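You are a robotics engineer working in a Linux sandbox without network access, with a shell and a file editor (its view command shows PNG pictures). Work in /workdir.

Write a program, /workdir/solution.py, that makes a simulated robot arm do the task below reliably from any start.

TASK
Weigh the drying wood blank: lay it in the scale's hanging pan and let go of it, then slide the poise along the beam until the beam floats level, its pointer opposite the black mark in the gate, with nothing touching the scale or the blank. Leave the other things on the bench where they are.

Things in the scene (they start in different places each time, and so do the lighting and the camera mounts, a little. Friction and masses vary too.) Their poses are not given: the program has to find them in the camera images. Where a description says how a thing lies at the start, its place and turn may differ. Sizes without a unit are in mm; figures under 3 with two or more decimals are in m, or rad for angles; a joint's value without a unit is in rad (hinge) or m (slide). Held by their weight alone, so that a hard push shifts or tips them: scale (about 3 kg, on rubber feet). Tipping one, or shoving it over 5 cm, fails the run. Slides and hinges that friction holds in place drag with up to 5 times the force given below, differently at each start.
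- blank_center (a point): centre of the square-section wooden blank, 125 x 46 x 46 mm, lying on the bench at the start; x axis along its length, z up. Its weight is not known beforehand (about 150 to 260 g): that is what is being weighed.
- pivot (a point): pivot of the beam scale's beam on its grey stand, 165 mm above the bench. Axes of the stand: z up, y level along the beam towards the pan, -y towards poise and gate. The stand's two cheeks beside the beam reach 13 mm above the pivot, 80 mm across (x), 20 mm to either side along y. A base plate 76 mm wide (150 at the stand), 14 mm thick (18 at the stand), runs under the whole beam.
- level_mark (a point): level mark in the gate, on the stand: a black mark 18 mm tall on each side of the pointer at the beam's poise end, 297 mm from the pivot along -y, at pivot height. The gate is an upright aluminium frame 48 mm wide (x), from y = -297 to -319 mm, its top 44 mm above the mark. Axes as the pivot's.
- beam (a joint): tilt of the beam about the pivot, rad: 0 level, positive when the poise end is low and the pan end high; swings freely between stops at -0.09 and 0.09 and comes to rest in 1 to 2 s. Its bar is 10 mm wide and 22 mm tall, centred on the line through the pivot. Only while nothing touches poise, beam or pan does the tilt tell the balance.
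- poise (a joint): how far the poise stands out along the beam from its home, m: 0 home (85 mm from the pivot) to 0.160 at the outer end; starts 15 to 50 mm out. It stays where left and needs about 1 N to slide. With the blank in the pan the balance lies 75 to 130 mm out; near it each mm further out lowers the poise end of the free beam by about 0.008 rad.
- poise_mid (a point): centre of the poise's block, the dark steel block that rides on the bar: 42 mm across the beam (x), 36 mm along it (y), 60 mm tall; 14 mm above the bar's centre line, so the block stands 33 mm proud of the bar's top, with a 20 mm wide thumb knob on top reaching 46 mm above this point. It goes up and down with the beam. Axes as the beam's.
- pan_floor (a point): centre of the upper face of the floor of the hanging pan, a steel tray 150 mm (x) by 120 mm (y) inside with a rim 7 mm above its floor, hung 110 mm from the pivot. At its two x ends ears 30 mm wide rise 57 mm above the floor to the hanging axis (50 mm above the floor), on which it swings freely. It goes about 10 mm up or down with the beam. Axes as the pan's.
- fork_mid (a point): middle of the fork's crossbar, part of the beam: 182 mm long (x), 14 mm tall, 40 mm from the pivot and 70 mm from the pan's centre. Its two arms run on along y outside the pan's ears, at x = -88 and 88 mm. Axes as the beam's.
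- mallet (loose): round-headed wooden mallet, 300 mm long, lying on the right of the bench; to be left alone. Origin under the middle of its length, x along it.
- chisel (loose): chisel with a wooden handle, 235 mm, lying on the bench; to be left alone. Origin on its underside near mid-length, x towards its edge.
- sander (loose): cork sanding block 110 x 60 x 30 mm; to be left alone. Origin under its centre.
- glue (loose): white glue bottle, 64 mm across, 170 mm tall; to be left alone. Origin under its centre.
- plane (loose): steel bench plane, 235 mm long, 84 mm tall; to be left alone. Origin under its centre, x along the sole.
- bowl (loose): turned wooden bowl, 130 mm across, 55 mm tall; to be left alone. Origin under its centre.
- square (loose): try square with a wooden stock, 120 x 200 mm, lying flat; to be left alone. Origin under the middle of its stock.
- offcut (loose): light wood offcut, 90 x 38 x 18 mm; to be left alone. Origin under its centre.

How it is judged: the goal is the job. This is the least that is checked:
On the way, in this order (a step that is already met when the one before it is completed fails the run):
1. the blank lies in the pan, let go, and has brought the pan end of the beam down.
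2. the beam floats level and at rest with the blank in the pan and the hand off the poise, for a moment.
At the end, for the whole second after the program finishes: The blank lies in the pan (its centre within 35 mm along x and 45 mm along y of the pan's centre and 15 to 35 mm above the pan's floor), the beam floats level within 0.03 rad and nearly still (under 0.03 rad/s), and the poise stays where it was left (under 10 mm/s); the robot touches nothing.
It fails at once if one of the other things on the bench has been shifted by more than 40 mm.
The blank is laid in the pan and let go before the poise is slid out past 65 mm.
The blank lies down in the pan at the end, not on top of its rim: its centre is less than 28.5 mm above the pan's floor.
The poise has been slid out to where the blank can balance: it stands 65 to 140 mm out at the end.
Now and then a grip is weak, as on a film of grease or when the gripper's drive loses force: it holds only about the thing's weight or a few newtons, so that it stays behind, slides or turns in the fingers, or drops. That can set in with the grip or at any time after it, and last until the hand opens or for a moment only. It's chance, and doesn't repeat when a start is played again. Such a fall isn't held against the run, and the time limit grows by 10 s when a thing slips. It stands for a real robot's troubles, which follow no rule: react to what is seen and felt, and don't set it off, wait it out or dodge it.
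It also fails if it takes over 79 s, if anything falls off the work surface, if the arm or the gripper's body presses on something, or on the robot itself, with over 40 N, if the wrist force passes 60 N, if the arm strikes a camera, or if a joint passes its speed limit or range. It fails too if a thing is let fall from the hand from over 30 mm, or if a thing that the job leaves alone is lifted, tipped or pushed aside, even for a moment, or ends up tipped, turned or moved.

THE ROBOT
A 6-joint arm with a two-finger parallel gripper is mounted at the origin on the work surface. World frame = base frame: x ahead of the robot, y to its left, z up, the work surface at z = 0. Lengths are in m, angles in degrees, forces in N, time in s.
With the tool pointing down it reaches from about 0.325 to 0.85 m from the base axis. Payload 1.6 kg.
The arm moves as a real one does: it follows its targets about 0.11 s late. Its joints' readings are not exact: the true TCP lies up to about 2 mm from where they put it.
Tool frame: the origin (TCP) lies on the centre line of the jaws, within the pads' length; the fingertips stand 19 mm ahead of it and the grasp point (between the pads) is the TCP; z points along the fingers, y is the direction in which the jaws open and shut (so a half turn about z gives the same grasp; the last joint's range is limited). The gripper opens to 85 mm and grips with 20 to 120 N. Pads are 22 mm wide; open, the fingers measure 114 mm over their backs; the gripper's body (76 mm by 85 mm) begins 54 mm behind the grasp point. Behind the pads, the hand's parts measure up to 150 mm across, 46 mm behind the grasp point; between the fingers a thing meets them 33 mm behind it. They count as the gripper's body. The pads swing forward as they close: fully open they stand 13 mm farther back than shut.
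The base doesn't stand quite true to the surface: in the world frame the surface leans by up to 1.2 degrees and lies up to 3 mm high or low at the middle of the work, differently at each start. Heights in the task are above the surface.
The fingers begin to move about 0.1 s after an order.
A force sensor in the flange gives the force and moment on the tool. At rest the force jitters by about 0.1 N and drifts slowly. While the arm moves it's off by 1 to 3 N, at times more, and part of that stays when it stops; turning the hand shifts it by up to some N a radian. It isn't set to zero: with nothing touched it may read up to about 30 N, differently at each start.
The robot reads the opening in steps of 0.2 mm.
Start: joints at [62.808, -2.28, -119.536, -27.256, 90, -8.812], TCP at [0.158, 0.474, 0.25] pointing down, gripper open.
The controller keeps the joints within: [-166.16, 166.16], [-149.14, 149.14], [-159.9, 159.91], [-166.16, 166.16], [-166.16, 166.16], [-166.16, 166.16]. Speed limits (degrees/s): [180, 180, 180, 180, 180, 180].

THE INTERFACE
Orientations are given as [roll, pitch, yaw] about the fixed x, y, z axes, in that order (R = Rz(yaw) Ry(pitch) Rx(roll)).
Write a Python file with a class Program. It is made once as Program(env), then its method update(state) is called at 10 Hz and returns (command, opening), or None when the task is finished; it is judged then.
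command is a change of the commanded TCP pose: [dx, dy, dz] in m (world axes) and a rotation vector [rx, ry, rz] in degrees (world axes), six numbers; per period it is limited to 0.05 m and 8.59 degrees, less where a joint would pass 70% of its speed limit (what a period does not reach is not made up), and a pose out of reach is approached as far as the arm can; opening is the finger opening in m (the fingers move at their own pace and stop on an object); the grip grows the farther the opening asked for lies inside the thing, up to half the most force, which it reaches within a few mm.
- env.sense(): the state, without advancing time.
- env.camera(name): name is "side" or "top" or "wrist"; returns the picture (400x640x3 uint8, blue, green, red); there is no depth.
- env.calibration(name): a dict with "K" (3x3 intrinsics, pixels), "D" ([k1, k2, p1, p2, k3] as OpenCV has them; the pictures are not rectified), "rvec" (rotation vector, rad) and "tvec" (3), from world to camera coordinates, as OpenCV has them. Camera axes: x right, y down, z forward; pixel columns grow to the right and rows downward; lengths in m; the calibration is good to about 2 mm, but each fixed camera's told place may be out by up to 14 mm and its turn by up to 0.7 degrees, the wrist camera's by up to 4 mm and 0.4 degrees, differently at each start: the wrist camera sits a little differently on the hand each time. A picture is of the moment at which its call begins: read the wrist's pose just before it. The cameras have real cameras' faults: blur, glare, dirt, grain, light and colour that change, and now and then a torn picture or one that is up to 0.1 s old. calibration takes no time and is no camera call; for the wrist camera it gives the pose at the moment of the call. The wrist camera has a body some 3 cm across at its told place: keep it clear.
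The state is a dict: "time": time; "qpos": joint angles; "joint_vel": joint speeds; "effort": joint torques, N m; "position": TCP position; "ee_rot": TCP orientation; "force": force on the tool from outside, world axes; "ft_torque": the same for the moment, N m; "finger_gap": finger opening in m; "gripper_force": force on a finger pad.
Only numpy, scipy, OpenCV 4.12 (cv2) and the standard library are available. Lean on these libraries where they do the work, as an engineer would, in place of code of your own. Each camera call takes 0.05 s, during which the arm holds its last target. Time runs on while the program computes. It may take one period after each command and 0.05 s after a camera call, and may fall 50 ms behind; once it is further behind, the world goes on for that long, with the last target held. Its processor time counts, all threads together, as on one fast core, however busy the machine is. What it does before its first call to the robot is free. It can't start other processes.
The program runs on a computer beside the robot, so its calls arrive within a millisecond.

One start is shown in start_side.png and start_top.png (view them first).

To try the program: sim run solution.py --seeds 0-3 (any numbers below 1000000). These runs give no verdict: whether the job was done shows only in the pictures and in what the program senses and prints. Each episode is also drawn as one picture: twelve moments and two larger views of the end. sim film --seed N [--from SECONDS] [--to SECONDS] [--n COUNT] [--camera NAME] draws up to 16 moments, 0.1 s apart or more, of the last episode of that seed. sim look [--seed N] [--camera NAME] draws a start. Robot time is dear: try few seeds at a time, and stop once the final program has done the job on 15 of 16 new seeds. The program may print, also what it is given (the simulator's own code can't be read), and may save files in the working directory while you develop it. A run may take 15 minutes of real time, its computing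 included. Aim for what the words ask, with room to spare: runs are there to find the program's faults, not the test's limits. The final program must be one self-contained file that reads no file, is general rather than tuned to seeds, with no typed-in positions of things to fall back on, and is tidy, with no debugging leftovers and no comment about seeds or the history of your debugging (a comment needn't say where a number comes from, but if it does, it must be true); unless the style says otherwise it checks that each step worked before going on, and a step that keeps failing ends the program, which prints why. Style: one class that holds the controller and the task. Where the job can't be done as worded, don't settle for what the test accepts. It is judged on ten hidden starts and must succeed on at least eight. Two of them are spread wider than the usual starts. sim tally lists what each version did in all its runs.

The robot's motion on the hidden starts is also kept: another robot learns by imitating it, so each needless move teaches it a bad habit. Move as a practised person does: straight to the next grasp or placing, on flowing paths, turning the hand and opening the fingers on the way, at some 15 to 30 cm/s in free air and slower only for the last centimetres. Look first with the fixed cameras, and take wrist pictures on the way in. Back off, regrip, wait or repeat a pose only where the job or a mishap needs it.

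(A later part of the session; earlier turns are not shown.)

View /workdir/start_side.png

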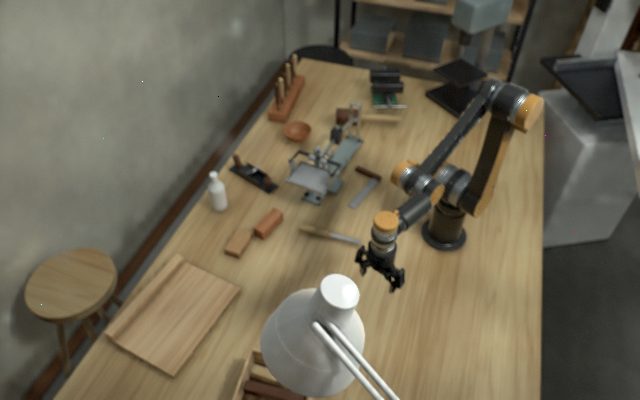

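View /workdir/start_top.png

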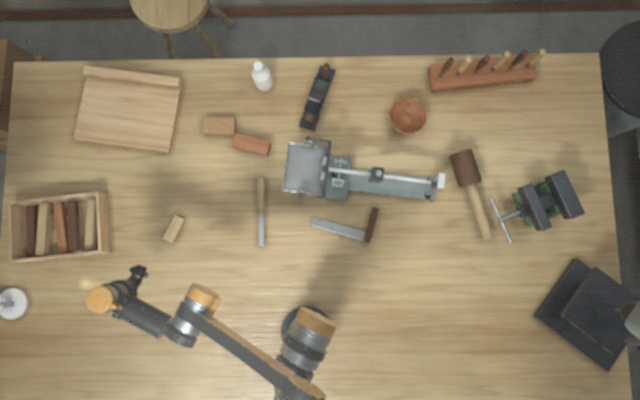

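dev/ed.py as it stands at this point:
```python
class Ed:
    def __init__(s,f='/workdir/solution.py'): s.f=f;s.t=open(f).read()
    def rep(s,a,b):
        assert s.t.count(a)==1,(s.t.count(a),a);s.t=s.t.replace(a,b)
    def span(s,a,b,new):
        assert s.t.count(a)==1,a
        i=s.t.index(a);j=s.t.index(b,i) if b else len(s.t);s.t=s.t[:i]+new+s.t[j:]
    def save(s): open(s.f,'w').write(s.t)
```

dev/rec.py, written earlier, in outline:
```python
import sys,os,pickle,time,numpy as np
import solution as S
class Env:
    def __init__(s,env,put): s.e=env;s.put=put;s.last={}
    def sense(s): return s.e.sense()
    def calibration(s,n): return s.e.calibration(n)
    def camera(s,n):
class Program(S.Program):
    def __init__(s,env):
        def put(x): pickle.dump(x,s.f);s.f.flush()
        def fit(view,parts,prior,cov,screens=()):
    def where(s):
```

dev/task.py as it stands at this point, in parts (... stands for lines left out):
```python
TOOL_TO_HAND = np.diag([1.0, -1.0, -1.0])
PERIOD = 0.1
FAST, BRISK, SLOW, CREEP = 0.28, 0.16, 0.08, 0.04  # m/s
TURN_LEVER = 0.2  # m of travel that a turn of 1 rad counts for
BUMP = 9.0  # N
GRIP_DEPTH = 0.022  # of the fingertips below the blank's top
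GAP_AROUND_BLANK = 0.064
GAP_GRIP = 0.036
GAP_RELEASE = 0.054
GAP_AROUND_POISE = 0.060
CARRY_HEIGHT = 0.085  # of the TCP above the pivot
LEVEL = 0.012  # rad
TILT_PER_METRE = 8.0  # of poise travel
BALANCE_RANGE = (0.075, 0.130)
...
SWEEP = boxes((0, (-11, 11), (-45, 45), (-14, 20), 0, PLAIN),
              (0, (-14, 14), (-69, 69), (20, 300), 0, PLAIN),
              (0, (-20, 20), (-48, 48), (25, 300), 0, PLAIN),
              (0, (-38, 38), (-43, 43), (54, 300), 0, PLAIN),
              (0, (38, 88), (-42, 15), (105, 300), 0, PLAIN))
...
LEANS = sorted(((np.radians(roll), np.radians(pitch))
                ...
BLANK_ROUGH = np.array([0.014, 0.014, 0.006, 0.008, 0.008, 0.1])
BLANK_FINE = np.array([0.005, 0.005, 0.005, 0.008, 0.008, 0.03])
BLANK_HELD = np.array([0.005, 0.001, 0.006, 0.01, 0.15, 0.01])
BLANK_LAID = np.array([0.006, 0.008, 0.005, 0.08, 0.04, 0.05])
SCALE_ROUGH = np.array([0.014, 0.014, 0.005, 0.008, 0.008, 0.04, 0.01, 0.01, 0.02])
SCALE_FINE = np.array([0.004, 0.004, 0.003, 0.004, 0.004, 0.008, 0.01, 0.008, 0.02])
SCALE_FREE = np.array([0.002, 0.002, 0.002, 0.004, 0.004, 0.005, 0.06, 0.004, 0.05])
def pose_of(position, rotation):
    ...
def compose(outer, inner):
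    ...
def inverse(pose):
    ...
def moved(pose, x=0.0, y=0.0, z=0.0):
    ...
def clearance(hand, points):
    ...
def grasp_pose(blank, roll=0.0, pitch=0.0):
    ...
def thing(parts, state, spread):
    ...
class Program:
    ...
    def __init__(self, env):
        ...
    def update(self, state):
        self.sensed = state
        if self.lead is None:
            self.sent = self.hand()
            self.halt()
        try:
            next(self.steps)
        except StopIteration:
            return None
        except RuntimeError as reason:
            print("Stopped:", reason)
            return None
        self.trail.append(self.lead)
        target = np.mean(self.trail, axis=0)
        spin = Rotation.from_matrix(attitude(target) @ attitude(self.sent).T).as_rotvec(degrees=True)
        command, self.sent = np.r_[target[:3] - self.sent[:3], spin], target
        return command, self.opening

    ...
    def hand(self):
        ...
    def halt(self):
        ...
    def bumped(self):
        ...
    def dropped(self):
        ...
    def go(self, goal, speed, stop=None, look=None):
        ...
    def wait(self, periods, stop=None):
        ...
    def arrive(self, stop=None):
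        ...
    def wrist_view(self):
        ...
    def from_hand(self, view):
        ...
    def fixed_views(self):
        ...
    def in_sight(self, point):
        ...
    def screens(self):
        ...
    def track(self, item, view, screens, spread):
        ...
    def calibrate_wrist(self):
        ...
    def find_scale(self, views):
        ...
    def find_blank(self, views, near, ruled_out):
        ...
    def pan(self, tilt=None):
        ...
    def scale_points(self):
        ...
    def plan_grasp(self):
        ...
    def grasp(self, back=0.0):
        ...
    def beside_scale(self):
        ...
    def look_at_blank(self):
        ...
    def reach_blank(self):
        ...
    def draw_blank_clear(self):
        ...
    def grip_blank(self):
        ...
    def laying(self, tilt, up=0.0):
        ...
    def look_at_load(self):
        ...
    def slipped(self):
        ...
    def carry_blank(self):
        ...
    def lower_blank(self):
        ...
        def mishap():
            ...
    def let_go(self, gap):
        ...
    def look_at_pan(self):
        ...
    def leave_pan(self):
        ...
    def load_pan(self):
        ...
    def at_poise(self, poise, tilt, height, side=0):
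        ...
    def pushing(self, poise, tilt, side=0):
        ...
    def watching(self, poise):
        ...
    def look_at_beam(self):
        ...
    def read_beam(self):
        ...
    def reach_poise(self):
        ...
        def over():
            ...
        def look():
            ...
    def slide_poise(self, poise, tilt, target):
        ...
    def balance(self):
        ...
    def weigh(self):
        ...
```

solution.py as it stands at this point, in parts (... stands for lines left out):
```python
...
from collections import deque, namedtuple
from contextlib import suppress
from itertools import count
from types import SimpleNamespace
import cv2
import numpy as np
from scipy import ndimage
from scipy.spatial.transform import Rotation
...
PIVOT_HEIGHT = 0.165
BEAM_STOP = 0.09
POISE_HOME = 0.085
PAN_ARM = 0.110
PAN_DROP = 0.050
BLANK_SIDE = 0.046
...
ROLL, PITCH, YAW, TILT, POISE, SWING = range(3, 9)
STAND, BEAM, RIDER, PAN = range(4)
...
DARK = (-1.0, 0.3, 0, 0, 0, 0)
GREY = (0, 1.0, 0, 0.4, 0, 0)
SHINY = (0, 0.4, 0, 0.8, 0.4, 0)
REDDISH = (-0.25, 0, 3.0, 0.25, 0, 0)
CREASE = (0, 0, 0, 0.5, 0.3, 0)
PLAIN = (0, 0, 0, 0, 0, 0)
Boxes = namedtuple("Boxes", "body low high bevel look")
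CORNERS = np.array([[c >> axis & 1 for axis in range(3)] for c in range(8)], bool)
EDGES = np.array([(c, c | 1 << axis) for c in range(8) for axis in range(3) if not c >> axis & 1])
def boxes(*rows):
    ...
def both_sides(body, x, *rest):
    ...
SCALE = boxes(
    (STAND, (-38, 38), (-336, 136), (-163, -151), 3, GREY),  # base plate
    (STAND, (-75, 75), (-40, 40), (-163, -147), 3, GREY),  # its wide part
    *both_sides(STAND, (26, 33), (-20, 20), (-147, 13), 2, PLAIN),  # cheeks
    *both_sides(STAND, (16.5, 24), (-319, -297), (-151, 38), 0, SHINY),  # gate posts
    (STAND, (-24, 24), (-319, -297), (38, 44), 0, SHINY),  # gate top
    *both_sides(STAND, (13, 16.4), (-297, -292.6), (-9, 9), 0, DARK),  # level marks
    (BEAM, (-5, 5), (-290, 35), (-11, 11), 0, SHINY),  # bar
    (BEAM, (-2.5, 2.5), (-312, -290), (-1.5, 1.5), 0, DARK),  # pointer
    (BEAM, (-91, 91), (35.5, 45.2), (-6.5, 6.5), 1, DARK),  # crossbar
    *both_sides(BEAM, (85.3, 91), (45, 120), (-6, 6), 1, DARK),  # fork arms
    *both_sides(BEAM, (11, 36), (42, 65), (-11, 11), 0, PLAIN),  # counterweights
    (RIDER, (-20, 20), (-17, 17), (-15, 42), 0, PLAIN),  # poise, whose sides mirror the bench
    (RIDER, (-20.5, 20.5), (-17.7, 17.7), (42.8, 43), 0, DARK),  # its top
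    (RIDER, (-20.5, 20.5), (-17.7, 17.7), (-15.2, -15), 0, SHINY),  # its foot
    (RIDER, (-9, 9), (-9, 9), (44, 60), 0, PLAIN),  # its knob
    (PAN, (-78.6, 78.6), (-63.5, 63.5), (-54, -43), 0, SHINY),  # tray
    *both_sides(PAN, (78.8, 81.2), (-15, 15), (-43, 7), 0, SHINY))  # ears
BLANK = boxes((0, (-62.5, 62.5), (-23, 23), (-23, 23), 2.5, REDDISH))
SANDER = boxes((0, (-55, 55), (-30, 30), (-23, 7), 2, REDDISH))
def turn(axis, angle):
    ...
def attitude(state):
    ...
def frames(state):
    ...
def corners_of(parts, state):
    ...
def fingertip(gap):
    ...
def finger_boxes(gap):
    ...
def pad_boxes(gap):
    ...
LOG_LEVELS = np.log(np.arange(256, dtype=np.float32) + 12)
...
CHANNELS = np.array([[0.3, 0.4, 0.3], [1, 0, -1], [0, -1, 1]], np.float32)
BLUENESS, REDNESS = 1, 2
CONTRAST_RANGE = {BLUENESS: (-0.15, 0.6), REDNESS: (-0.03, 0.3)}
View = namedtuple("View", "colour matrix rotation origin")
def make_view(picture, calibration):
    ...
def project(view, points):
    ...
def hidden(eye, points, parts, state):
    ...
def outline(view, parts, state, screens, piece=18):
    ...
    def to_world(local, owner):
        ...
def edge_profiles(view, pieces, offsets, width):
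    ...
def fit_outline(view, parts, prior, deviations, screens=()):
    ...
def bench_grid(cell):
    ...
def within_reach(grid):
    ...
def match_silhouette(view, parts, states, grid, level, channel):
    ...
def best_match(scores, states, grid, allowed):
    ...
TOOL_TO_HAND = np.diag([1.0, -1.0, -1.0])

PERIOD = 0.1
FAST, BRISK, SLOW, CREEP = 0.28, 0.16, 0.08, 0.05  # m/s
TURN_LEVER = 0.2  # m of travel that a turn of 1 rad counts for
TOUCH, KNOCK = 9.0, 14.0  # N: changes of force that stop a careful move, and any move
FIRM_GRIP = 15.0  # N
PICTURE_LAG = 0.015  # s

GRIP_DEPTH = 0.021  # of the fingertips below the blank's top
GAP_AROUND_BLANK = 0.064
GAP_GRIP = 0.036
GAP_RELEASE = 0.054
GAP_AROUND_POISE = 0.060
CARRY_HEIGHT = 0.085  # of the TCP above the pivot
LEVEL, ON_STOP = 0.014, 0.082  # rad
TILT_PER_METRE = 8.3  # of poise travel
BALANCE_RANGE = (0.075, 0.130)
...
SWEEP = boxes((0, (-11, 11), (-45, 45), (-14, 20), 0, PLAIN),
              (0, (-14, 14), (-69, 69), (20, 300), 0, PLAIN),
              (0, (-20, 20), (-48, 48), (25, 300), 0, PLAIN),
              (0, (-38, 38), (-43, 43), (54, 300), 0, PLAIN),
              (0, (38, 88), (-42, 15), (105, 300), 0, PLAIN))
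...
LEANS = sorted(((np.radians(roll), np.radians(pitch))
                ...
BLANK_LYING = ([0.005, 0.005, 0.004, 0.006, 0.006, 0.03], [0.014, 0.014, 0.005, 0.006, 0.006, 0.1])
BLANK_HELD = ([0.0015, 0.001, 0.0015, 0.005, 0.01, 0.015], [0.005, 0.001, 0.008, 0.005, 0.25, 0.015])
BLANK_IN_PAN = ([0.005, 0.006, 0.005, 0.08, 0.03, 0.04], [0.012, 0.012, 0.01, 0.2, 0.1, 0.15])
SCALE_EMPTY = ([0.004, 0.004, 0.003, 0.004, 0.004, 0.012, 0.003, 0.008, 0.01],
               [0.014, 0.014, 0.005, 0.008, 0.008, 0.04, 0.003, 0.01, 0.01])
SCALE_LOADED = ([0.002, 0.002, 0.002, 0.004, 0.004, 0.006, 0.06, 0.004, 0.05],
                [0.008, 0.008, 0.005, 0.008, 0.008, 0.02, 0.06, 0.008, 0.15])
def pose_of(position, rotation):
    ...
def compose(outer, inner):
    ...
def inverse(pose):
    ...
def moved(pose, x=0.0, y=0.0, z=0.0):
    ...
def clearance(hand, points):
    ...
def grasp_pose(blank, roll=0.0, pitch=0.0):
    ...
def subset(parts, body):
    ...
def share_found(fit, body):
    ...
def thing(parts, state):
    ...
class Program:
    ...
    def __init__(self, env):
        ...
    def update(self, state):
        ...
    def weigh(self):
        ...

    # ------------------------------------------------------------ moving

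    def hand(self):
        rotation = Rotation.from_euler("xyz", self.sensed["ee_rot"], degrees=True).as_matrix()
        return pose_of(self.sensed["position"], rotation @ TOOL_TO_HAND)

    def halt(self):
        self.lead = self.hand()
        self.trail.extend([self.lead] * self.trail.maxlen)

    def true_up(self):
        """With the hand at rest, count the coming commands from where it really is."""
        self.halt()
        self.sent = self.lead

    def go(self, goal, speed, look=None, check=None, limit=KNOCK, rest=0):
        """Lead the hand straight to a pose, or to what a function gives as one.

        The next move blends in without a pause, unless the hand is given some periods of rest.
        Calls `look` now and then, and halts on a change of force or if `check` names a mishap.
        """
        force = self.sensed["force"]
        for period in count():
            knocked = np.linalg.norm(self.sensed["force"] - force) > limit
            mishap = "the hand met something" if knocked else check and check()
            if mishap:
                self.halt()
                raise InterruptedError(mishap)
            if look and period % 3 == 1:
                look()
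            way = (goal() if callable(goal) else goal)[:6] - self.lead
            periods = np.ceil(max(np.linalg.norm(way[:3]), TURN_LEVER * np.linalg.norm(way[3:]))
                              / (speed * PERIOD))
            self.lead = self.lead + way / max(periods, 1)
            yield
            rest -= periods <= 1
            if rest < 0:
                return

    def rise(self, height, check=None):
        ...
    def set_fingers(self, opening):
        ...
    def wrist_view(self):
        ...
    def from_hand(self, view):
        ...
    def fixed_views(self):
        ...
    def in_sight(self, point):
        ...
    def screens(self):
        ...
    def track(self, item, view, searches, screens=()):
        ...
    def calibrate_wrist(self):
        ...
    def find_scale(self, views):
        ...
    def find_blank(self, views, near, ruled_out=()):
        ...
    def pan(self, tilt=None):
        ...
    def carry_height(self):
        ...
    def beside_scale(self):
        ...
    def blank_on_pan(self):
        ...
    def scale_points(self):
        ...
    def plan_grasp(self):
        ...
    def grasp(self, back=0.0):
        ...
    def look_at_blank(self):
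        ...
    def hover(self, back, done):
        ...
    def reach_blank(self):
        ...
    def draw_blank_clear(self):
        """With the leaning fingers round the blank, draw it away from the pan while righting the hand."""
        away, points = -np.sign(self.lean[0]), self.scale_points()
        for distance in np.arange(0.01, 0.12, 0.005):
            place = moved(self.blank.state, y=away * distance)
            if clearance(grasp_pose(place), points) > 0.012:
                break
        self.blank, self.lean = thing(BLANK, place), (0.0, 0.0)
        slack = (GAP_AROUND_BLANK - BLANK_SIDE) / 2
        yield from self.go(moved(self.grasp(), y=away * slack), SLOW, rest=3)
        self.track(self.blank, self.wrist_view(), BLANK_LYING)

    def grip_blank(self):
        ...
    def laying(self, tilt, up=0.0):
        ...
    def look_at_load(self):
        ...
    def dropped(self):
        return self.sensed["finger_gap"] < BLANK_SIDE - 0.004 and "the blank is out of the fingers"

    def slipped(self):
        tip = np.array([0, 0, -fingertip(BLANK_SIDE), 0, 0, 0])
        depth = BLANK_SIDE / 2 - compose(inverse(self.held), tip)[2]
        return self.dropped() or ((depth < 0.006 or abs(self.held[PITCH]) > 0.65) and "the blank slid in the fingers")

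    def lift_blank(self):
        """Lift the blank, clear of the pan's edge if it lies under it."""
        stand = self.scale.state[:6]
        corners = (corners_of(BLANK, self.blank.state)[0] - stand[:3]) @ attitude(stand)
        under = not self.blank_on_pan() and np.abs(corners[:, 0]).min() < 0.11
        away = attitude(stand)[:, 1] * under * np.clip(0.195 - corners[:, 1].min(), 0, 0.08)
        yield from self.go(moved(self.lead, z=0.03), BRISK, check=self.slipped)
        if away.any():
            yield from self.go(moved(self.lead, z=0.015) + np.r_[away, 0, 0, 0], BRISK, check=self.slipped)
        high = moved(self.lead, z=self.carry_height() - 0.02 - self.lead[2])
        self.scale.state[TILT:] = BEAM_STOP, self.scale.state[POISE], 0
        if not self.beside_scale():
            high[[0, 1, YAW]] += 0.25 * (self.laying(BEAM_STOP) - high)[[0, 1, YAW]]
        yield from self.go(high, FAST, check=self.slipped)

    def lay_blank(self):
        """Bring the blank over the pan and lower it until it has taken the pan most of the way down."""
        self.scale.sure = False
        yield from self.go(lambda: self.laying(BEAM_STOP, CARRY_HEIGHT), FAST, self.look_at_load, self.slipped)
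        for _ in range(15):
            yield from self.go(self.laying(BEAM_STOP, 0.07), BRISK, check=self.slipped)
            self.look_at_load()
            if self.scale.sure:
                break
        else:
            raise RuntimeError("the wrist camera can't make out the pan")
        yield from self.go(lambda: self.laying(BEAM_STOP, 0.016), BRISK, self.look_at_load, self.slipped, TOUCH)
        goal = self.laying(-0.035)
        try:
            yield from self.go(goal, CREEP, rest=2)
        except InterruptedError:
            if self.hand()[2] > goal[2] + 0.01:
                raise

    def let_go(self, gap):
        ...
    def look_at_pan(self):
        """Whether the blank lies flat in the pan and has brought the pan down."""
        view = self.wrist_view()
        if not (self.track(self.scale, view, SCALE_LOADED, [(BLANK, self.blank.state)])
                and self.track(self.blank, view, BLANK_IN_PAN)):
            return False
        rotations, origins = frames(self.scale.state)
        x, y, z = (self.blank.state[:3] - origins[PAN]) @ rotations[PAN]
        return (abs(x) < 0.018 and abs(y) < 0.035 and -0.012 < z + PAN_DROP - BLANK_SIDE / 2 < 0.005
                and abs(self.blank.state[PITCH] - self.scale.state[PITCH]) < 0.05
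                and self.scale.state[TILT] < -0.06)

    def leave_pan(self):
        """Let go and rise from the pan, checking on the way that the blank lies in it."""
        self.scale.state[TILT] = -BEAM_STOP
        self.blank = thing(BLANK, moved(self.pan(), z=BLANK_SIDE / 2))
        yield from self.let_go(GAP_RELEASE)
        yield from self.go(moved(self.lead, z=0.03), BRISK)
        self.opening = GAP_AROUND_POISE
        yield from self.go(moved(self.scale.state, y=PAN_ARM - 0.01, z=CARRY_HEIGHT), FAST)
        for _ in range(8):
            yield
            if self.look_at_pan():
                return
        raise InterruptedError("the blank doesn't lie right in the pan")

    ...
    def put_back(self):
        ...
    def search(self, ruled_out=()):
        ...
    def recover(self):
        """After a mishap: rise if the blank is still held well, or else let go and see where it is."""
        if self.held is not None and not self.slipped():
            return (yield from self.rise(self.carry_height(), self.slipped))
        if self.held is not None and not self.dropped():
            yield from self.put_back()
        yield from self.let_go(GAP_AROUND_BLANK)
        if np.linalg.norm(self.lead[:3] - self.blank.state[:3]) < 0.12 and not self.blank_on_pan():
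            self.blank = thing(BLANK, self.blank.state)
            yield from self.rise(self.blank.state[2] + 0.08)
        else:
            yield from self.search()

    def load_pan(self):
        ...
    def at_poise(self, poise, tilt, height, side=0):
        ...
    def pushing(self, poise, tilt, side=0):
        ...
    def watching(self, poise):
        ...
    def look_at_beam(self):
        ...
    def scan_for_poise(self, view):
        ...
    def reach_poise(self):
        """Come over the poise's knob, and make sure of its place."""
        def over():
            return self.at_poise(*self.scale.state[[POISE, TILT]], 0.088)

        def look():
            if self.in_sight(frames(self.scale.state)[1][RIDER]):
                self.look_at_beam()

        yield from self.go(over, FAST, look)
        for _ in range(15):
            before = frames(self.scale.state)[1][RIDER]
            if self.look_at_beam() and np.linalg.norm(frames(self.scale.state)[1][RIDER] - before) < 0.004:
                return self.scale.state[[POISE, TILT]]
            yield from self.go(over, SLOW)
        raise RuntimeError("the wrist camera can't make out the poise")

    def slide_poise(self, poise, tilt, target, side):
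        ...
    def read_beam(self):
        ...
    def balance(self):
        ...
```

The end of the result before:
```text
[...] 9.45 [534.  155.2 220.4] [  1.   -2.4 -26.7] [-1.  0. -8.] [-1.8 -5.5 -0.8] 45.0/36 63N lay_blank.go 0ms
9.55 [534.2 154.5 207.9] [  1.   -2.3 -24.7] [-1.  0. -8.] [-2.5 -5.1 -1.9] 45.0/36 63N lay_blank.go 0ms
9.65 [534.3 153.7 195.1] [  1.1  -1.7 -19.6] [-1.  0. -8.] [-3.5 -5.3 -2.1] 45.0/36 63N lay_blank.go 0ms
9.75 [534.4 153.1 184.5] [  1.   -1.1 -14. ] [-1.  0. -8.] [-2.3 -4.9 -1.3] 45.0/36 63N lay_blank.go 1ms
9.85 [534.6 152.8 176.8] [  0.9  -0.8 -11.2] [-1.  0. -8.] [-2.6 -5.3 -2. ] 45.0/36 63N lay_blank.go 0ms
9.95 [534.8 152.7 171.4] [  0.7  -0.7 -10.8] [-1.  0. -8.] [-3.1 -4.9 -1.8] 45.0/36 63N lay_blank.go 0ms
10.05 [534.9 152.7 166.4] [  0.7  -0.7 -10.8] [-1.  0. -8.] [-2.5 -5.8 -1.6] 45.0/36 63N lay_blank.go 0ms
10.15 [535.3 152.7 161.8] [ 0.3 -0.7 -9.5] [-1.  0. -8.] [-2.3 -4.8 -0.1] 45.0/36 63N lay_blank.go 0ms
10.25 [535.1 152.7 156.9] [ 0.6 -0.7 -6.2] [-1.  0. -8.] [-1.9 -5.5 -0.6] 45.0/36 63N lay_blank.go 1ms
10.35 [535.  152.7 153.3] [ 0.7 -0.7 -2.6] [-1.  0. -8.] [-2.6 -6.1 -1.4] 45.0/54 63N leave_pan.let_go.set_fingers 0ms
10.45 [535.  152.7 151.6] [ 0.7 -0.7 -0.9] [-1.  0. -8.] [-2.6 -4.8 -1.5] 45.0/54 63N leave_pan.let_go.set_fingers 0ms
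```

```bash
cd /workdir; python3 - <<'E'
import sys,re;sys.path.insert(0,'dev')
from ed import Ed
e=Ed()
e.rep("PICTURE_LAG = 0.015","PICTURE_LAG = 0.008")
e.rep("abs(x) < 0.018","abs(x) < 0.015")
e.rep("        self.track(self.blank, self.wrist_view(), BLANK_LYING)\n","        self.track(self.blank, self.wrist_view(), BLANK_LYING)\n        self.blank.state[2] = place[2]\n")
e.save()
E
mk(){ cat > dev/$1.py <<E
import sys;sys.path.insert(0,'/workdir/dev')
import rec,numpy as np
class Program(rec.Program):
    n=0
    def update(s,st):
        r=super().update(st);w=s.where();z=st['position'][2]
        if r is not None and s.held is not None and (0<s.n<3 or (s.n==0 and ($2))):
            if s.n==0: print('inject',st['time'],st['position'])
            s.n+=1;return r[0],.048
        return r
E
}
mk inj1 "'lift' in w"; mk inj2 "'lay' in w and np.linalg.norm(st['position'][:2]-s.pan()[:2])<.2"; mk inj3 "'lay' in w and z<.225 and np.linalg.norm(st['position'][:2]-s.pan()[:2])<.03"
sim run dev/inj1.py --seeds 9 & sim run dev/inj2.py --seeds 10 & sim run dev/inj3.py --seeds 11; wait
```

```text
seed 9: ran (19.37 s, 0.88 s of it while the program computed)
  peaks (forces smoothed over 0.04 s; joint_speed as a share of its limit): {'wrist_N': 6.1, 'joint_speed': 0.52}
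  printed:
    /workdir/data/r1799218987_1016.pkl
    inject 4.9 [0.61440258 0.27885647 0.03621194]
    Mishap: the blank is out of the fingers
    Poise 99.8 mm out, beam tilt -0.010 rad.
    end 18.1
seed 9 drawn, picture: /workdir/pics/film_45_9.png
1 run
seed 11: ran (22.82 s, 0.92 s of it while the program computed)
  peaks (forces smoothed over 0.04 s; joint_speed as a share of its limit): {'wrist_N': 15.02, 'joint_speed': 0.29}
  printed:
    /workdir/data/r1799218987_1021.pkl
    inject 7.4417 [0.56812925 0.04536562 0.21569959]
    Mishap: the hand met something
    Poise 98.0 mm out, beam tilt +0.029 rad.
    Poise 95.9 mm out, beam tilt +0.017 rad.
    Poise 95.0 mm out, beam tilt +0.009 rad.
    end 21.5
seed 11 drawn, picture: /workdir/pics/film_47_11.png
1 run
seed 10: ran (24.92 s, 1.12 s of it while the program computed)
  peaks (forces smoothed over 0.04 s; joint_speed as a share of its limit): {'wrist_N': 4.96, 'joint_speed': 0.25}
  printed:
    /workdir/data/r1799218987_1017.pkl
    inject 5.7917 [0.51621708 0.20348241 0.2368729 ]
    Mishap: the blank is out of the fingers
    Poise 100.7 mm out, beam tilt -0.089 rad.
    Poise 120.2 mm out, beam tilt +0.004 rad.
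    end 23.6
seed 10 drawn, picture: /workdir/pics/film_46_10.png
1 run
```

```bash
cd /workdir; python3 dev/show.py 1021 tf 7.2 11.5 | cut -c1-160; python3 dev/show.py 1016 t 4.8 7.5 | cut -c1-160;  python3 dev/show.py 1017 tfp 5.7 11 | cut -c1-160; sim film --seed 11 --from 7.3 --to 10.3 --n 12 --camera wrist
```

```text
7.24 [571.   44.4 235.6] [ -3.   -1.1 -23.7] [ -0.  -1. -10.] [-0.5  2.1 -0.7] 44.8/36 65N lay_blank.go 0ms
7.34 [568.8  45.  228.5] [ -0.7  -1.9 -30.6] [ -0.  -1. -10.] [-1.3  1.8 -1.4] 44.8/36 65N lay_blank.go 0ms
7.44 [568.1  45.4 215.7] [  0.2  -2.5 -28.8] [ -0.  -1. -10.] [-2.3  1.5 -1.1] 44.8/36 65N lay_blank.go 1ms
7.54 [568.   45.  202.2] [  0.4  -2.2 -23.2] [ -0.  -1. -10.] [-2.   1.5 -1.1] 44.8/36 65N lay_blank.go 0ms
7.64 [568.4  45.  191.7] [  0.   -2.1 -17.6] [ -0.  -1. -10.] [-1.6  2.   0.9] 48.0/36 0N lay_blank.go 0ms
7.74 [568.4  44.8 183.2] [  0.1  -1.9 -14.1] [ -0.  -1. -10.] [-1.3  1.6  0.9] 48.0/36 0N lay_blank.go 0ms
7.84 [568.5  44.8 177.1] [  0.1  -1.8 -13. ] [ -0.  -1. -10.] [-1.3  2.4  0.9] 48.0/36 0N lay_blank.go 0ms
7.94 [568.5  44.8 171.7] [  0.1  -1.7 -12.5] [ -0.  -1. -10.] [-2.4  1.9  0.6] 36.4/36 0N lay_blank.go 1ms
8.04 [568.9  44.9 167. ] [0. 0. 0.] [  0.  -1. -10.] [-6.5  0.9 15.5] 36.0/64 8N recover.let_go.set_fingers 0ms
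8.14 [570.6  44.9 167. ] [-1.8 -0.  -0. ] [  0.  -1. -10.] [-3.7  1.3 15.3] 36.0/64 7N recover.let_go.set_fingers 0ms
8.24 [569.   45.2 166.7] [-0.2 -0.3  0.3] [  0.  -1. -10.] [-2.   1.1  0.3] 49.2/64 0N recover.let_go.set_fingers 0ms
8.34 [568.8  45.6 167.4] [-0.1 -0.6  8. ] [  0.  -1. -10.] [-1.5  0.9  0.3] 63.1/64 0N recover.search.rise.go 0ms
8.44 [567.7  45.9 168.4] [ 0.6 -0.9 23.8] [  0.  -1. -10.] [-2.1  0.8 -0.7] 63.9/64 0N recover.search.rise.go 0ms
8.54 [566.9  46.1 176.1] [ 1.1 -1.1 41.8] [  0.  -1. -10.] [-1.8  0.9 -1.9] 63.9/64 0N recover.search.go 0ms
8.64 [566.9  46.2 192.7] [ 0.9 -1.2 51.3] [  0.  -1. -10.] [-1.4  1.9 -1. ] 63.9/64 0N recover.search.go 0ms
8.74 [567.2  46.2 216.7] [ 0.6 -1.2 54. ] [  0.  -0. -10.] [-2.2  2.  -0.8] 63.9/64 0N recover.search.go 0ms
8.84 [567.4  46.3 242.8] [ 0.4 -1.3 45.6] [  0.  -0. -10.] [-2.4  1.3  1. ] 63.9/64 0N recover.search.go 0ms
8.94 [567.7  46.3 268.3] [ 0.1 -1.3 29. ] [  0.   0. -10.] [-2.2  0.8  0.8] 63.9/64 0N recover.search.go 0ms
9.04 [567.7  46.3 286.7] [ 0.2 -1.3 10.7] [  0.   0. -10.] [-2.1  1.   1.2] 63.9/64 0N recover.search.go 0ms
9.14 [567.5  46.4 296. ] [ 0.3 -1.4  1.3] [  0.   0. -10.] [-1.2  1.4  1.3] 63.9/64 0N recover.search.go 0ms
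9.24 [567.2  46.4 297.7] [ 0.7 -1.4 -0.3] [  0.   0. -10.] [-1.7  1.5  0. ] 63.9/64 0N recover.search.go 0ms
   9.34 recover.search scale [ 549.2  -69.2  162.9   -1.8   -7.7 -178.1 -128.8   33.5  -27. ] n=177 0.92
   9.34 recover.search blank [ 572.7   42.2  123.7   -5.6   -1.2 2985.1] n=37 1.00
   9.57 <genexpr>.look_at_pan scale [ 549.3  -69.2  163.4   -2.4   -8.  -178.  -135.9   32.9  -27.2] n=174 0.90
   9.57 <genexpr>.look_at_pan blank [ 572.9   42.1  123.3   -5.    -0.8 2987.1] n=37 1.00
9.34 [567.2  46.5 297.9] [-0.8 -9.8 -1.7] [ -0.  -0. -10.] [-1.5  2.  -0.1] 63.9/64 0N balance.reach_poise.go 292ms
9.72 [567.5  46.3 299.3] [ -4.  -26.2  -5.4] [ -0.  -0. -10.] [-1.5  2.1  0.3] 63.9/64 0N balance.reach_poise.go 1ms
9.82 [566.4  39.5 298.9] [ -7.2 -44.4  -8.6] [ -0.  -0. -10.] [-1.3  2.9 -0.2] 63.9/64 0N balance.reach_poise.go 0ms
9.93 [563.5  22.5 296.1] [ -8.8 -52.2  -9.4] [ -0.  -0. -10.] [-1.6  1.8  1. ] 63.9/64 0N balance.reach_poise.go 0ms
10.03 [559.7  -0.9 292.8] [ -9.2 -53.8  -9.5] [ -0.  -0. -10.] [-1.8  2.7 -0.1] 63.9/64 0N balance.reach_poise.go 1ms
10.12 [555.5 -25.8 289.3] [ -9.4 -53.8  -9.6] [ -0.  -0. -10.] [-1.2  2.6  1.5] 63.9/64 0N balance.reach_poise.go 1ms
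10.22 [551.2 -51.2 285.8] [ -9.4 -53.3  -9.6] [ -0.  -0. -10.] [-1.2  1.6 -0.3] 63.9/64 0N balance.reach_poise.go 0ms
   10.32 balance.reach_poise.go.look.look_at_beam scale [ 548.3  -67.2  163.4   -3.3   -8.2 -176.3 -105.3   32.8  -44.7] n=304 0.73
   10.32 balance.reach_poise.go.look.look_at_beam scale [ 548.3  -66.8  163.1   -6.5   -8.5 -176.6 -100.5   19.1  -50.4] n=304 0.76
10.32 [546.7 -77.  282.3] [ -9.1 -50.1  -9.7] [ -0.  -0. -10.] [-1.4  2.1 -0.5] 63.9/64 0N balance.reach_poise.go 92ms
10.47 [ 541.4 -105.4  279.6] [ -7.8 -41.7 -10.4] [ -0.  -0. -10.] [-1.2  3.1  0.4] 63.9/64 0N balance.reach_poise.go 0ms
   10.57 balance.reach_poise.look_at_beam scale [ 547.4  -68.   162.4   -8.8   -8.2 -177.2  -99.    19.2  -33.1] n=293 0.85
10.57 [ 538.3 -123.1  276.6] [ -7.2 -35.9 -14.2] [ -0.  -0. -10.] [-1.4  2.  -0.4] 63.9/64 0N balance.slide_poise.go 50ms
10.72 [ 533.5 -146.7  271.8] [ -3.7 -18.4 -19.4] [ -0.  -0. -10.] [-1.6  1.6 -0.1] 63.9/64 0N balance.slide_poise.go 0ms
10.82 [ 531.4 -156.4  264.9] [ -1.8  -9.2 -25.8] [ -0.  -0. -10.] [-2.   2.3  1.5] 63.9/64 0N balance.slide_poise.go 0ms
10.93 [ 530.1 -162.3  254.4] [ -0.5  -3.6 -28.7] [ -0.  -0. -10.] [-2.   1.   1.4] 63.9/64 0N balance.slide_poise.go 0ms
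11.03 [ 529.6 -164.   241.6] [ -0.5  -4.  -24.7] [ -0.  -0. -10.] [-1.4  1.3  0.4] 63.9/64 0N balance.slide_poise.go 0ms
11.12 [ 529.2 -164.7  229. ] [ -0.7  -7.1 -16.5] [ -1.  -0. -10.] [-1.8  1.8 -0.1] 63.9/64 0N balance.slide_poise.go 0ms
11.22 [ 528.7 -166.6  219.9] [ -1.4 -11.4  -7.2] [ -1.  -0. -10.] [-1.7  1.5  0.8] 63.9/64 0N balance.slide_poise.go 0ms
11.32 [ 528.3 -169.6  215.4] [ -2.2 -15.1  -2.1] [ -1.  -0. -10.] [-0.7  2.2  0.2] 63.9/64 0N balance.slide_poise.go 1ms
11.43 [ 527.1 -174.9  214.2] [ -2.4 -17.3  -0.1] [ -1.  -0. -10.] [-2.1  1.6 -0.1] 63.9/64 0N balance.slide_poise.go 1ms
4.80 [614.4 278.9  36.2] [-1.4 -0.4 -1.1] [ -0.   0. -45.] [-4.6 -1.4  6. ] 44.8/36 65N grip_blank.set_fingers 0ms
4.90 [614.4 278.9  36.2] [-1.4 -0.4  3.9] [ -0.   0. -45.] [-4.2 -1.1  2.9] 44.8/36 64N lift_blank.go 0ms
5.00 [614.2 278.8  36.2] [-1.1 -0.3 13.9] [ -0.   0. -45.] [-3.2 -0.8  2.5] 44.8/36 65N lift_blank.go 1ms
5.10 [612.9 278.3  38.8] [ 0.1  0.2 30.5] [ -0.   0. -45.] [-3.8 -1.1 -1.2] 48.0/36 0N lift_blank.go 0ms
5.20 [612.8 278.2  49.6] [ 0.3  0.3 43.1] [ -0.   0. -45.] [-5.1 -1.3 -1.2] 48.0/36 0N lift_blank.go 0ms
5.30 [612.2 278.5  67.2] [ 0.9 -0.  53. ] [ -0.   0. -45.] [-3.2 -1.9 -2.9] 48.0/36 0N lift_blank.go 0ms
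5.40 [612.4 278.6  90.3] [0. 0. 0.] [ -0.   0. -45.] [-3.4 -1.7 -1.4] 36.4/64 0N recover.let_go.set_fingers 0ms
5.50 [615.1 279.8 110. ] [ -2.7  -1.2 -19.7] [ -0.   0. -45.] [-4.  -0.9  4.7] 36.0/64 0N recover.let_go.set_fingers 0ms
5.60 [612.6 280.6  96.6] [-0.1 -2.1 -6.3] [ -0.   0. -45.] [-4.7 -1.6 -1.5] 49.2/64 0N recover.let_go.set_fingers 0ms
5.70 [612.4 279.7  91.2] [ 0.1 -1.1  1.1] [ -0.   0. -45.] [-3.8 -1.3 -0.9] 63.1/64 0N recover.rise.go 0ms
5.80 [613. 279.  91.] [-0.3 -0.5  6.3] [ -0.   0. -45.] [-3.9 -1.4 -0.2] 63.9/64 0N reach_blank.hover.go 0ms
5.90 [612.9 278.3  91.4] [ 0.2  0.3 10.5] [ -0.   0. -45.] [-4.4 -1.  -1.8] 63.9/64 0N reach_blank.hover.go 22ms
6.05 [612.7 278.2  96.2] [0.7 0.4 3.3] [ -0.   0. -44.] [-4.3 -0.8 -1.3] 63.9/64 0N grip_blank.go 21ms
6.20 [613.8 278.8 101.1] [ -0.3  -0.1 -11.9] [ -0.   0. -44.] [-4.2 -1.1 -1.2] 63.9/64 0N grip_blank.go 0ms
6.30 [614.8 279.4 100.4] [ -1.3  -0.8 -26.3] [  0.   0. -44.] [-4.8 -2.1  0.2] 63.9/64 0N grip_blank.go 1ms
6.40 [615.6 280.2  91.8] [ -2.1  -1.7 -29.7] [  0.   0. -44.] [-4.6 -1.4  0.6] 63.9/64 0N grip_blank.go 0ms
6.50 [614.6 280.4  77.2] [ -1.2  -1.9 -24.3] [  0.   0. -44.] [-3.  -0.1  0.2] 63.9/64 0N grip_blank.go 0ms
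6.60 [614.4 279.9  64.6] [ -1.   -1.4 -18. ] [  0.   0. -44.] [-4.4 -1.1 -0.6] 63.9/64 0N grip_blank.go 0ms
6.70 [614.3 279.4  54.8] [ -0.9  -0.9 -14.5] [  0.   0. -44.] [-4.  -1.5 -1. ] 63.9/64 0N grip_blank.go 0ms
6.80 [614.5 279.   47.9] [ -1.1  -0.5 -11.6] [  0.   0. -44.] [-4.4 -1.6 -0.2] 63.9/64 0N grip_blank.go 0ms
6.90 [614.5 278.8  41.8] [-1.1 -0.3 -7.6] [  0.   0. -44.] [-4.  -1.2 -0.2] 63.9/64 0N grip_blank.go 0ms
7.00 [614.4 278.6  37.4] [-1.  -0.1 -3.3] [  0.   0. -44.] [-5.6 -1.5 -0.1] 63.9/36 0N grip_blank.set_fingers 0ms
7.10 [614.4 278.6  35.2] [-1.  -0.1 -1.1] [  0.   0. -44.] [-4.  -1.7 -0.3] 63.9/36 0N grip_blank.set_fingers 0ms
7.20 [614.5 278.6  34.8] [-1.1 -0.1 -0.7] [  0.   0. -44.] [-4.  -1.9 -0.4] 50.9/36 0N grip_blank.set_fingers 0ms
7.30 [615.  278.4  35.2] [-1.6  0.1 -1.1] [  0.   0. -44.] [-4.1 -0.6  5.3] 44.8/36 65N grip_blank.set_fingers 0ms
7.40 [615.  278.5  35.2] [-1.5  0.1  3.9] [  0.   0. -44.] [-4.  -0.7  2.3] 44.8/36 64N lift_blank.go 1ms
7.50 [614.7 278.3  35.2] [-1.3  0.1 13.9] [  0.   0. -44.] [-3.2 -0.9  2.1] 44.8/36 65N lift_blank.go 0ms
5.79 [516.2 203.5 236.9] [ 22.3 -46.8   5.1] [ 0. -0. 16.] [-1.   2.4 -3.5] 44.8/36 64N lay_blank.go 0ms
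5.89 [526.5 183.4 240.2] [ 23.9 -51.2   4. ] [ 0. -0. 11.] [ 0.8  2.7 -2.7] 44.8/36 64N lay_blank.go 1ms
   5.99 lay_blank.go.look_at_load blank [ -1.6  -0.2 -20.7   0.5  11.8   1.4] n=46 0.43
   5.99 lay_blank.go.look_at_load blank [ -1.7  -0.2 -29.    0.1  87.9   3.8] n=39 0.47
   5.99 lay_blank.go.look_at_load scale [ 588.   -82.8  162.8   -0.1   -0.7 -148.4   89.9   33.     0.3] n=120 0.58
   5.99 lay_blank.go.look_at_load scale [ 590.1  -84.   162.     0.3   -4.2 -116.5   90.1   33.    -0.4] n=119 0.66
5.99 [538.7 159.6 243.7] [ 23.2 -50.3   2.4] [ 0. -0.  7.] [-0.5  3.2  1. ] 48.0/36 0N lay_blank.go 91ms
6.20 [552.9 130.6 246.4] [ 20.1 -42.9   1.3] [ 0. -1.  3.] [-1.6  3.3 -1.1] 48.0/36 0N lay_blank.go 0ms
6.30 [562.6 112.5 248. ] [ 21.1 -44.9   0.7] [ 0. -1. -0.] [ 0.5  1.2 -0.9] 48.0/36 0N lay_blank.go 0ms
6.40 [573.5  91.6 249.4] [ 0. -0.  0.] [ 0. -1.  3.] [ 1.   1.8 -0.1] 36.4/64 0N recover.let_go.set_fingers 0ms
6.50 [580.5  76.6 250.4] [-7. 15. -1.] [ 0. -1.  3.] [ 1.6 -0.   0.7] 36.0/64 0N recover.let_go.set_fingers 0ms
6.60 [577.1  87.8 250.5] [-3.5  3.8 -1.1] [ 0. -1.  3.] [1.1 1.  0.8] 49.2/64 0N recover.let_go.set_fingers 0ms
6.70 [575.5  93.  250.8] [-1.9 -1.4 -1.4] [ 0. -1.  3.] [1.4 1.1 0.2] 63.1/64 0N recover.search.rise.go 0ms
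6.80 [575.1  93.3 250.9] [-1.6 -1.7  6.5] [ 0. -1.  3.] [ 1.4  0.9 -0.2] 63.9/64 0N recover.search.go 0ms
6.90 [574.5  93.2 251.5] [-1.  -1.6 21.7] [ 0. -0.  3.] [ 0.9  1.2 -0.9] 63.9/64 0N recover.search.go 0ms
7.00 [574.   93.  258.4] [-0.4 -1.4 30.7] [ 0. -0.  3.] [ 1.2  1.8 -1.4] 63.9/64 0N recover.search.go 0ms
7.10 [574.5  93.  273.1] [-1.  -1.4 24. ] [0. 0. 3.] [ 0.9  1.3 -1.2] 63.9/64 0N recover.search.go 0ms
7.20 [575.   92.9 288. ] [-1.4 -1.3  9. ] [0. 0. 3.] [ 1.6  1.3 -0.4] 63.9/64 0N recover.search.go 0ms
7.30 [575.   92.8 296.4] [-1.5 -1.2  0.6] [0. 0. 3.] [0.9 0.7 0.7] 63.9/64 0N recover.search.go 1ms
7.40 [574.7  92.8 297.8] [-1.2 -1.1 -0.8] [0. 0. 3.] [1.1 1.9 0.2] 63.9/64 0N recover.search.go 0ms
   7.50 recover.search scale [ 591.1  -84.5  164.3    0.7   -2.5 -122.4   89.4   33.     5.8] n=152 0.83
7.50 [574.7  92.7 298. ] [-2.8  5.1 -5.8] [0. 0. 4.] [1.  1.4 0.3] 63.9/64 0N reach_blank.hover.go 460ms
   8.27 reach_blank.hover.go.look_at_blank blank [543.8 197.1  20.6  -0.3  -0.1 349.1] n=26 1.00
8.27 [575.1  92.9 298.8] [ -6.5  17.  -16.6] [-0. -0.  6.] [ 1.4  1.8 -0.2] 63.9/64 0N reach_blank.hover.go 18ms
8.42 [573.9  98.1 295. ] [-10.2  29.5 -27.8] [-0. -0.  9.] [0.7 0.9 1.4] 63.9/64 0N reach_blank.hover.go 1ms
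8.52 [570.7 109.9 285. ] [-12.   35.1 -32.9] [-0. -0. 12.] [1.9 0.4 0.2] 63.9/64 0N reach_blank.hover.go 0ms
   8.62 reach_blank.hover.go.look_at_blank blank [543.7 196.1  20.5  -0.6  -0.1 360.2] n=27 0.80
8.62 [566.  126.6 270.7] [-12.3  35.7 -33.7] [-0. -0. 15.] [0.4 1.  1.5] 63.9/64 0N reach_blank.hover.go 19ms
8.77 [560.  148.  253.5] [-11.4  31.3 -31.6] [-0. -0. 18.] [0.1 0.4 0. ] 63.9/64 0N reach_blank.hover.go 0ms
   8.87 reach_blank.hover.look_at_blank blank [544.3 195.2  21.8  -0.1   0.2 363.7] n=34 0.83
8.87 [556.2 161.6 240.4] [-10.9  28.9 -33.2] [-0. -0. 20.] [ 0.4  0.9 -0.4] 63.9/64 0N reach_blank.hover.go 17ms
   9.02 reach_blank.hover.go.look_at_blank blank [544.2 194.8  22.3   0.2   0.  358.1] n=34 0.74
   9.02 reach_blank.hover.go.look_at_blank blank [544.2 194.8  22.4   0.2  -0.  356.8] n=34 0.74
9.02 [550.3 181.6 223.3] [ -6.5  14.4 -30.2] [-0. -0. 21.] [1.2 1.  1.3] 63.9/64 0N reach_blank.hover.go 28ms
9.17 [547.1 192.3 208.4] [ -3.3   3.5 -29.1] [-0. -0. 21.] [1.  1.6 1.4] 63.9/64 0N reach_blank.hover.go 0ms
9.27 [546.  196.3 196.1] [ -2.1  -0.7 -30.5] [-0. -0. 21.] [ 0.2  1.2 -0.1] 63.9/64 0N reach_blank.hover.go 0ms
   9.37 reach_blank.hover.go.look_at_blank blank [543.2 195.9  21.8   1.3   0.4 346.7] n=37 1.00
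9.37 [545.6 197.2 182.4] [ -1.8  -1.7 -30.5] [-0.  0. 21.] [ 0.8  1.3 -0.1] 63.9/64 0N reach_blank.hover.go 18ms
9.52 [545.7 197.2 166.7] [ -1.9  -1.7 -28.6] [ 0.  0. 20.] [0.  1.2 1.2] 63.9/64 0N reach_blank.hover.go 0ms
9.62 [545.7 197.2 154.8] [ -2.2  -1.6 -30.5] [ 0.  0. 20.] [0.  1.3 0.4] 63.9/64 0N reach_blank.hover.go 0ms
   9.72 reach_blank.hover.look_at_blank blank [542.7 195.7  22.7   3.4   1.2 345.2] n=44 1.00
9.72 [545.5 197.2 141.2] [ -2.2  -1.5 -31. ] [ 0.  0. 20.] [0.9 1.3 1.2] 63.9/64 0N grip_blank.go 22ms
9.87 [545.4 197.1 125.3] [ -2.3  -1.4 -29.5] [ 0.  0. 20.] [0.2 1.1 1.4] 63.9/64 0N grip_blank.go 0ms
9.97 [545.4 197.1 113. ] [ -2.4  -1.5 -32. ] [ 0.  0. 20.] [0.6 1.4 0.6] 63.9/64 0N grip_blank.go 0ms
10.07 [545.1 197.1  98.7] [ -2.2  -1.5 -29.6] [ 0.  0. 20.] [0.3 0.6 0.6] 63.9/64 0N grip_blank.go 0ms
10.17 [544.7 197.2  84.5] [ -1.9  -1.5 -24.4] [ 0.  0. 20.] [0.2 0.6 0.6] 63.9/64 0N grip_blank.go 1ms
10.27 [544.4 197.2  72.5] [ -1.7  -1.6 -18.6] [ 0.  0. 20.] [-0.1  0.7  0.6] 63.9/64 0N grip_blank.go 0ms
10.37 [544.2 197.2  63.2] [ -1.5  -1.6 -15.6] [ 0.  0. 20.] [1.2 1.2 0.1] 63.9/64 0N grip_blank.go 0ms
10.47 [544.2 197.2  56.3] [ -1.5  -1.5 -12.8] [ 0.  0. 20.] [0.8 0.4 0.2] 63.9/64 0N grip_blank.go 0ms
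10.57 [544.2 197.   50.2] [-1.5 -1.3 -8.8] [ 0.  0. 20.] [ 0.9  0.9 -0.7] 63.9/64 0N grip_blank.go 0ms
10.67 [544.1 196.7  45.8] [-1.4 -1.1 -4.5] [ 0.  0. 20.] [0.1 0.8 0.2] 63.9/36 0N grip_blank.set_fingers 0ms
10.77 [544.1 196.6  43.6] [-1.4 -0.9 -2.3] [ 0.  0. 20.] [0.6 1.  1.1] 63.9/36 0N grip_blank.set_fingers 0ms
10.87 [544.2 196.6  43.2] [-1.5 -0.9 -1.9] [ 0.  0. 20.] [0.7 0.9 1.4] 50.9/36 0N grip_blank.set_fingers 0ms
10.97 [544.6 196.6  43.6] [-1.9 -0.9 -2.2] [ 0.  0. 20.] [1.5 1.4 1.8] 44.8/36 64N grip_blank.set_fingers 0ms
picture: /workdir/pics/part_0_11.png
```

```bash
cd /workdir; export OMP_NUM_THREADS=1 OPENBLAS_NUM_THREADS=1; python3 - <<'E'
import sys,re;sys.path.insert(0,'dev')
from ed import Ed
e=Ed()
e.rep('''            knocked = np.linalg.norm(self.sensed["force"] - force) > limit
            mishap = "the hand met something" if knocked else check and check()
            if mishap:
                self.halt()
                raise InterruptedError(mishap)
''','''            if np.linalg.norm(self.sensed["force"] - force) > limit:
                self.halt(self.hand())
                raise InterruptedError("the hand met something")
            mishap = check and check()
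            if mishap:
                self.halt(np.r_[self.sent[:2], max(self.sent[2], self.hand()[2]), self.sent[3:]])
                raise InterruptedError(mishap)
''')
e.rep('''    def halt(self):
        self.lead = self.hand()
        self.trail.extend([self.lead] * self.trail.maxlen)
''','''    def halt(self, pose):
        self.lead = pose
        self.trail.extend([pose] * self.trail.maxlen)
''')
e.rep('''        self.halt()
        self.sent = self.lead
''','''        self.sent = self.hand()
        self.halt(self.sent)
''')
e.rep("yield from self.go(goal, CREEP, rest=2)","yield from self.go(goal, CREEP, check=self.dropped, rest=2)")
e.rep('''    def lift_blank''','''    def loosened(self):
        return self.slipped() or (self.sensed["gripper_force"] < FIRM_GRIP and "the grip has gone weak")

    def lift_blank''')
e.rep("z=0.03), BRISK, check=self.slipped)","z=0.03), BRISK, check=self.loosened)")
e.rep("0, 0, 0], BRISK, check=self.slipped)","0, 0, 0], BRISK, check=self.loosened)")
e.rep("high, FAST, check=self.slipped","high, FAST, check=self.loosened")
e.rep("self.held is not None and not self.slipped():","self.held is not None and not self.loosened():")
e.rep("        yield from self.go(over, FAST, look)\n","        self.opening = GAP_AROUND_POISE\n        self.scale.state[TILT] = np.clip(self.scale.state[TILT], -BEAM_STOP, BEAM_STOP)\n        yield from self.go(over, FAST, look)\n")
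e.rep("        self.opening = GAP_AROUND_POISE\n        yield from self.go(moved(self.scale","        yield from self.go(moved(self.scale")
e.save()
E
cat > dev/t_plan.py <<'E'
import sys;sys.path.insert(0,'.')
import solution as S,numpy as np,collections,time
import cv2
rng=np.random.default_rng(0);C=collections.Counter();im=np.full((900,900,3),255,'u1');N=0;D=[];T=[]
px=lambda p:np.c_[450+p[:,0]*2000,850-p[:,1]*2000].astype('i4')
while N<3000:
    s=np.array([rng.uniform(.42,.61),rng.uniform(-.17,.07),.165,0,0,rng.uniform(-.22,.22),.09,.03,0])
    b=np.array([rng.uniform(.36,.64),rng.uniform(.2,.47),.023,0,0,rng.uniform(0,np.pi)])
    c=(S.corners_of(S.BLANK,b)[0]-s[:3])@S.attitude(s);cc=c.mean(0)
    if cv2.rotatedRectangleIntersection(((cc[0]*1e3,cc[1]*1e3),(125,46),np.degrees(b[5]-s[5])),((0,-100),(76+30,472+30),0))[0]: continue
    N+=1;P=S.Program(None);P.scale=S.thing(S.SCALE,s);P.blank=S.thing(S.BLANK,b);P.lead=np.array([.158,.474,.25,0,0,1.25])
    t=time.time();room=P.plan_grasp();T.append(time.time()-t);k='bad' if room<-.002 else 'tight' if room<.007 else 'roll' if P.lean[0] else 'pitch' if P.lean[1] else 'up'
    if P.lean[0] and k!='bad':
        b0=P.blank.state.copy();P.sensed={'force':np.zeros(3)};next(P.draw_blank_clear());D.append(np.linalg.norm(P.blank.state[:2]-b0[:2]))
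    C[k]+=1
    if k!='up':
        a=b[5]-s[5];d=np.array([np.cos(a),np.sin(a)])*.01
        cv2.polylines(im,[px(np.array([cc[:2]-d,cc[:2]+d]))],0,dict(bad=(0,0,255),tight=(0,160,255),roll=(255,0,0),pitch=(0,160,0))[k],2)
for c in S.corners_of(S.SCALE,np.array([0,0,0,0,0,0,.09,.03,0.])): cv2.polylines(im,[cv2.convexHull(px(c))],1,(0,0,0))
cv2.imwrite('m.png',im);print(C,np.percentile(D,[10,50,90,100]),max(T))
E
python3 dev/t_plan.py
```

View /workdir/m.png

```text
Counter({'up': 2859, 'pitch': 108, 'roll': 24, 'tight': 7, 'bad': 2}) [0.02  0.05  0.07  0.085] 0.025605440139770508
```

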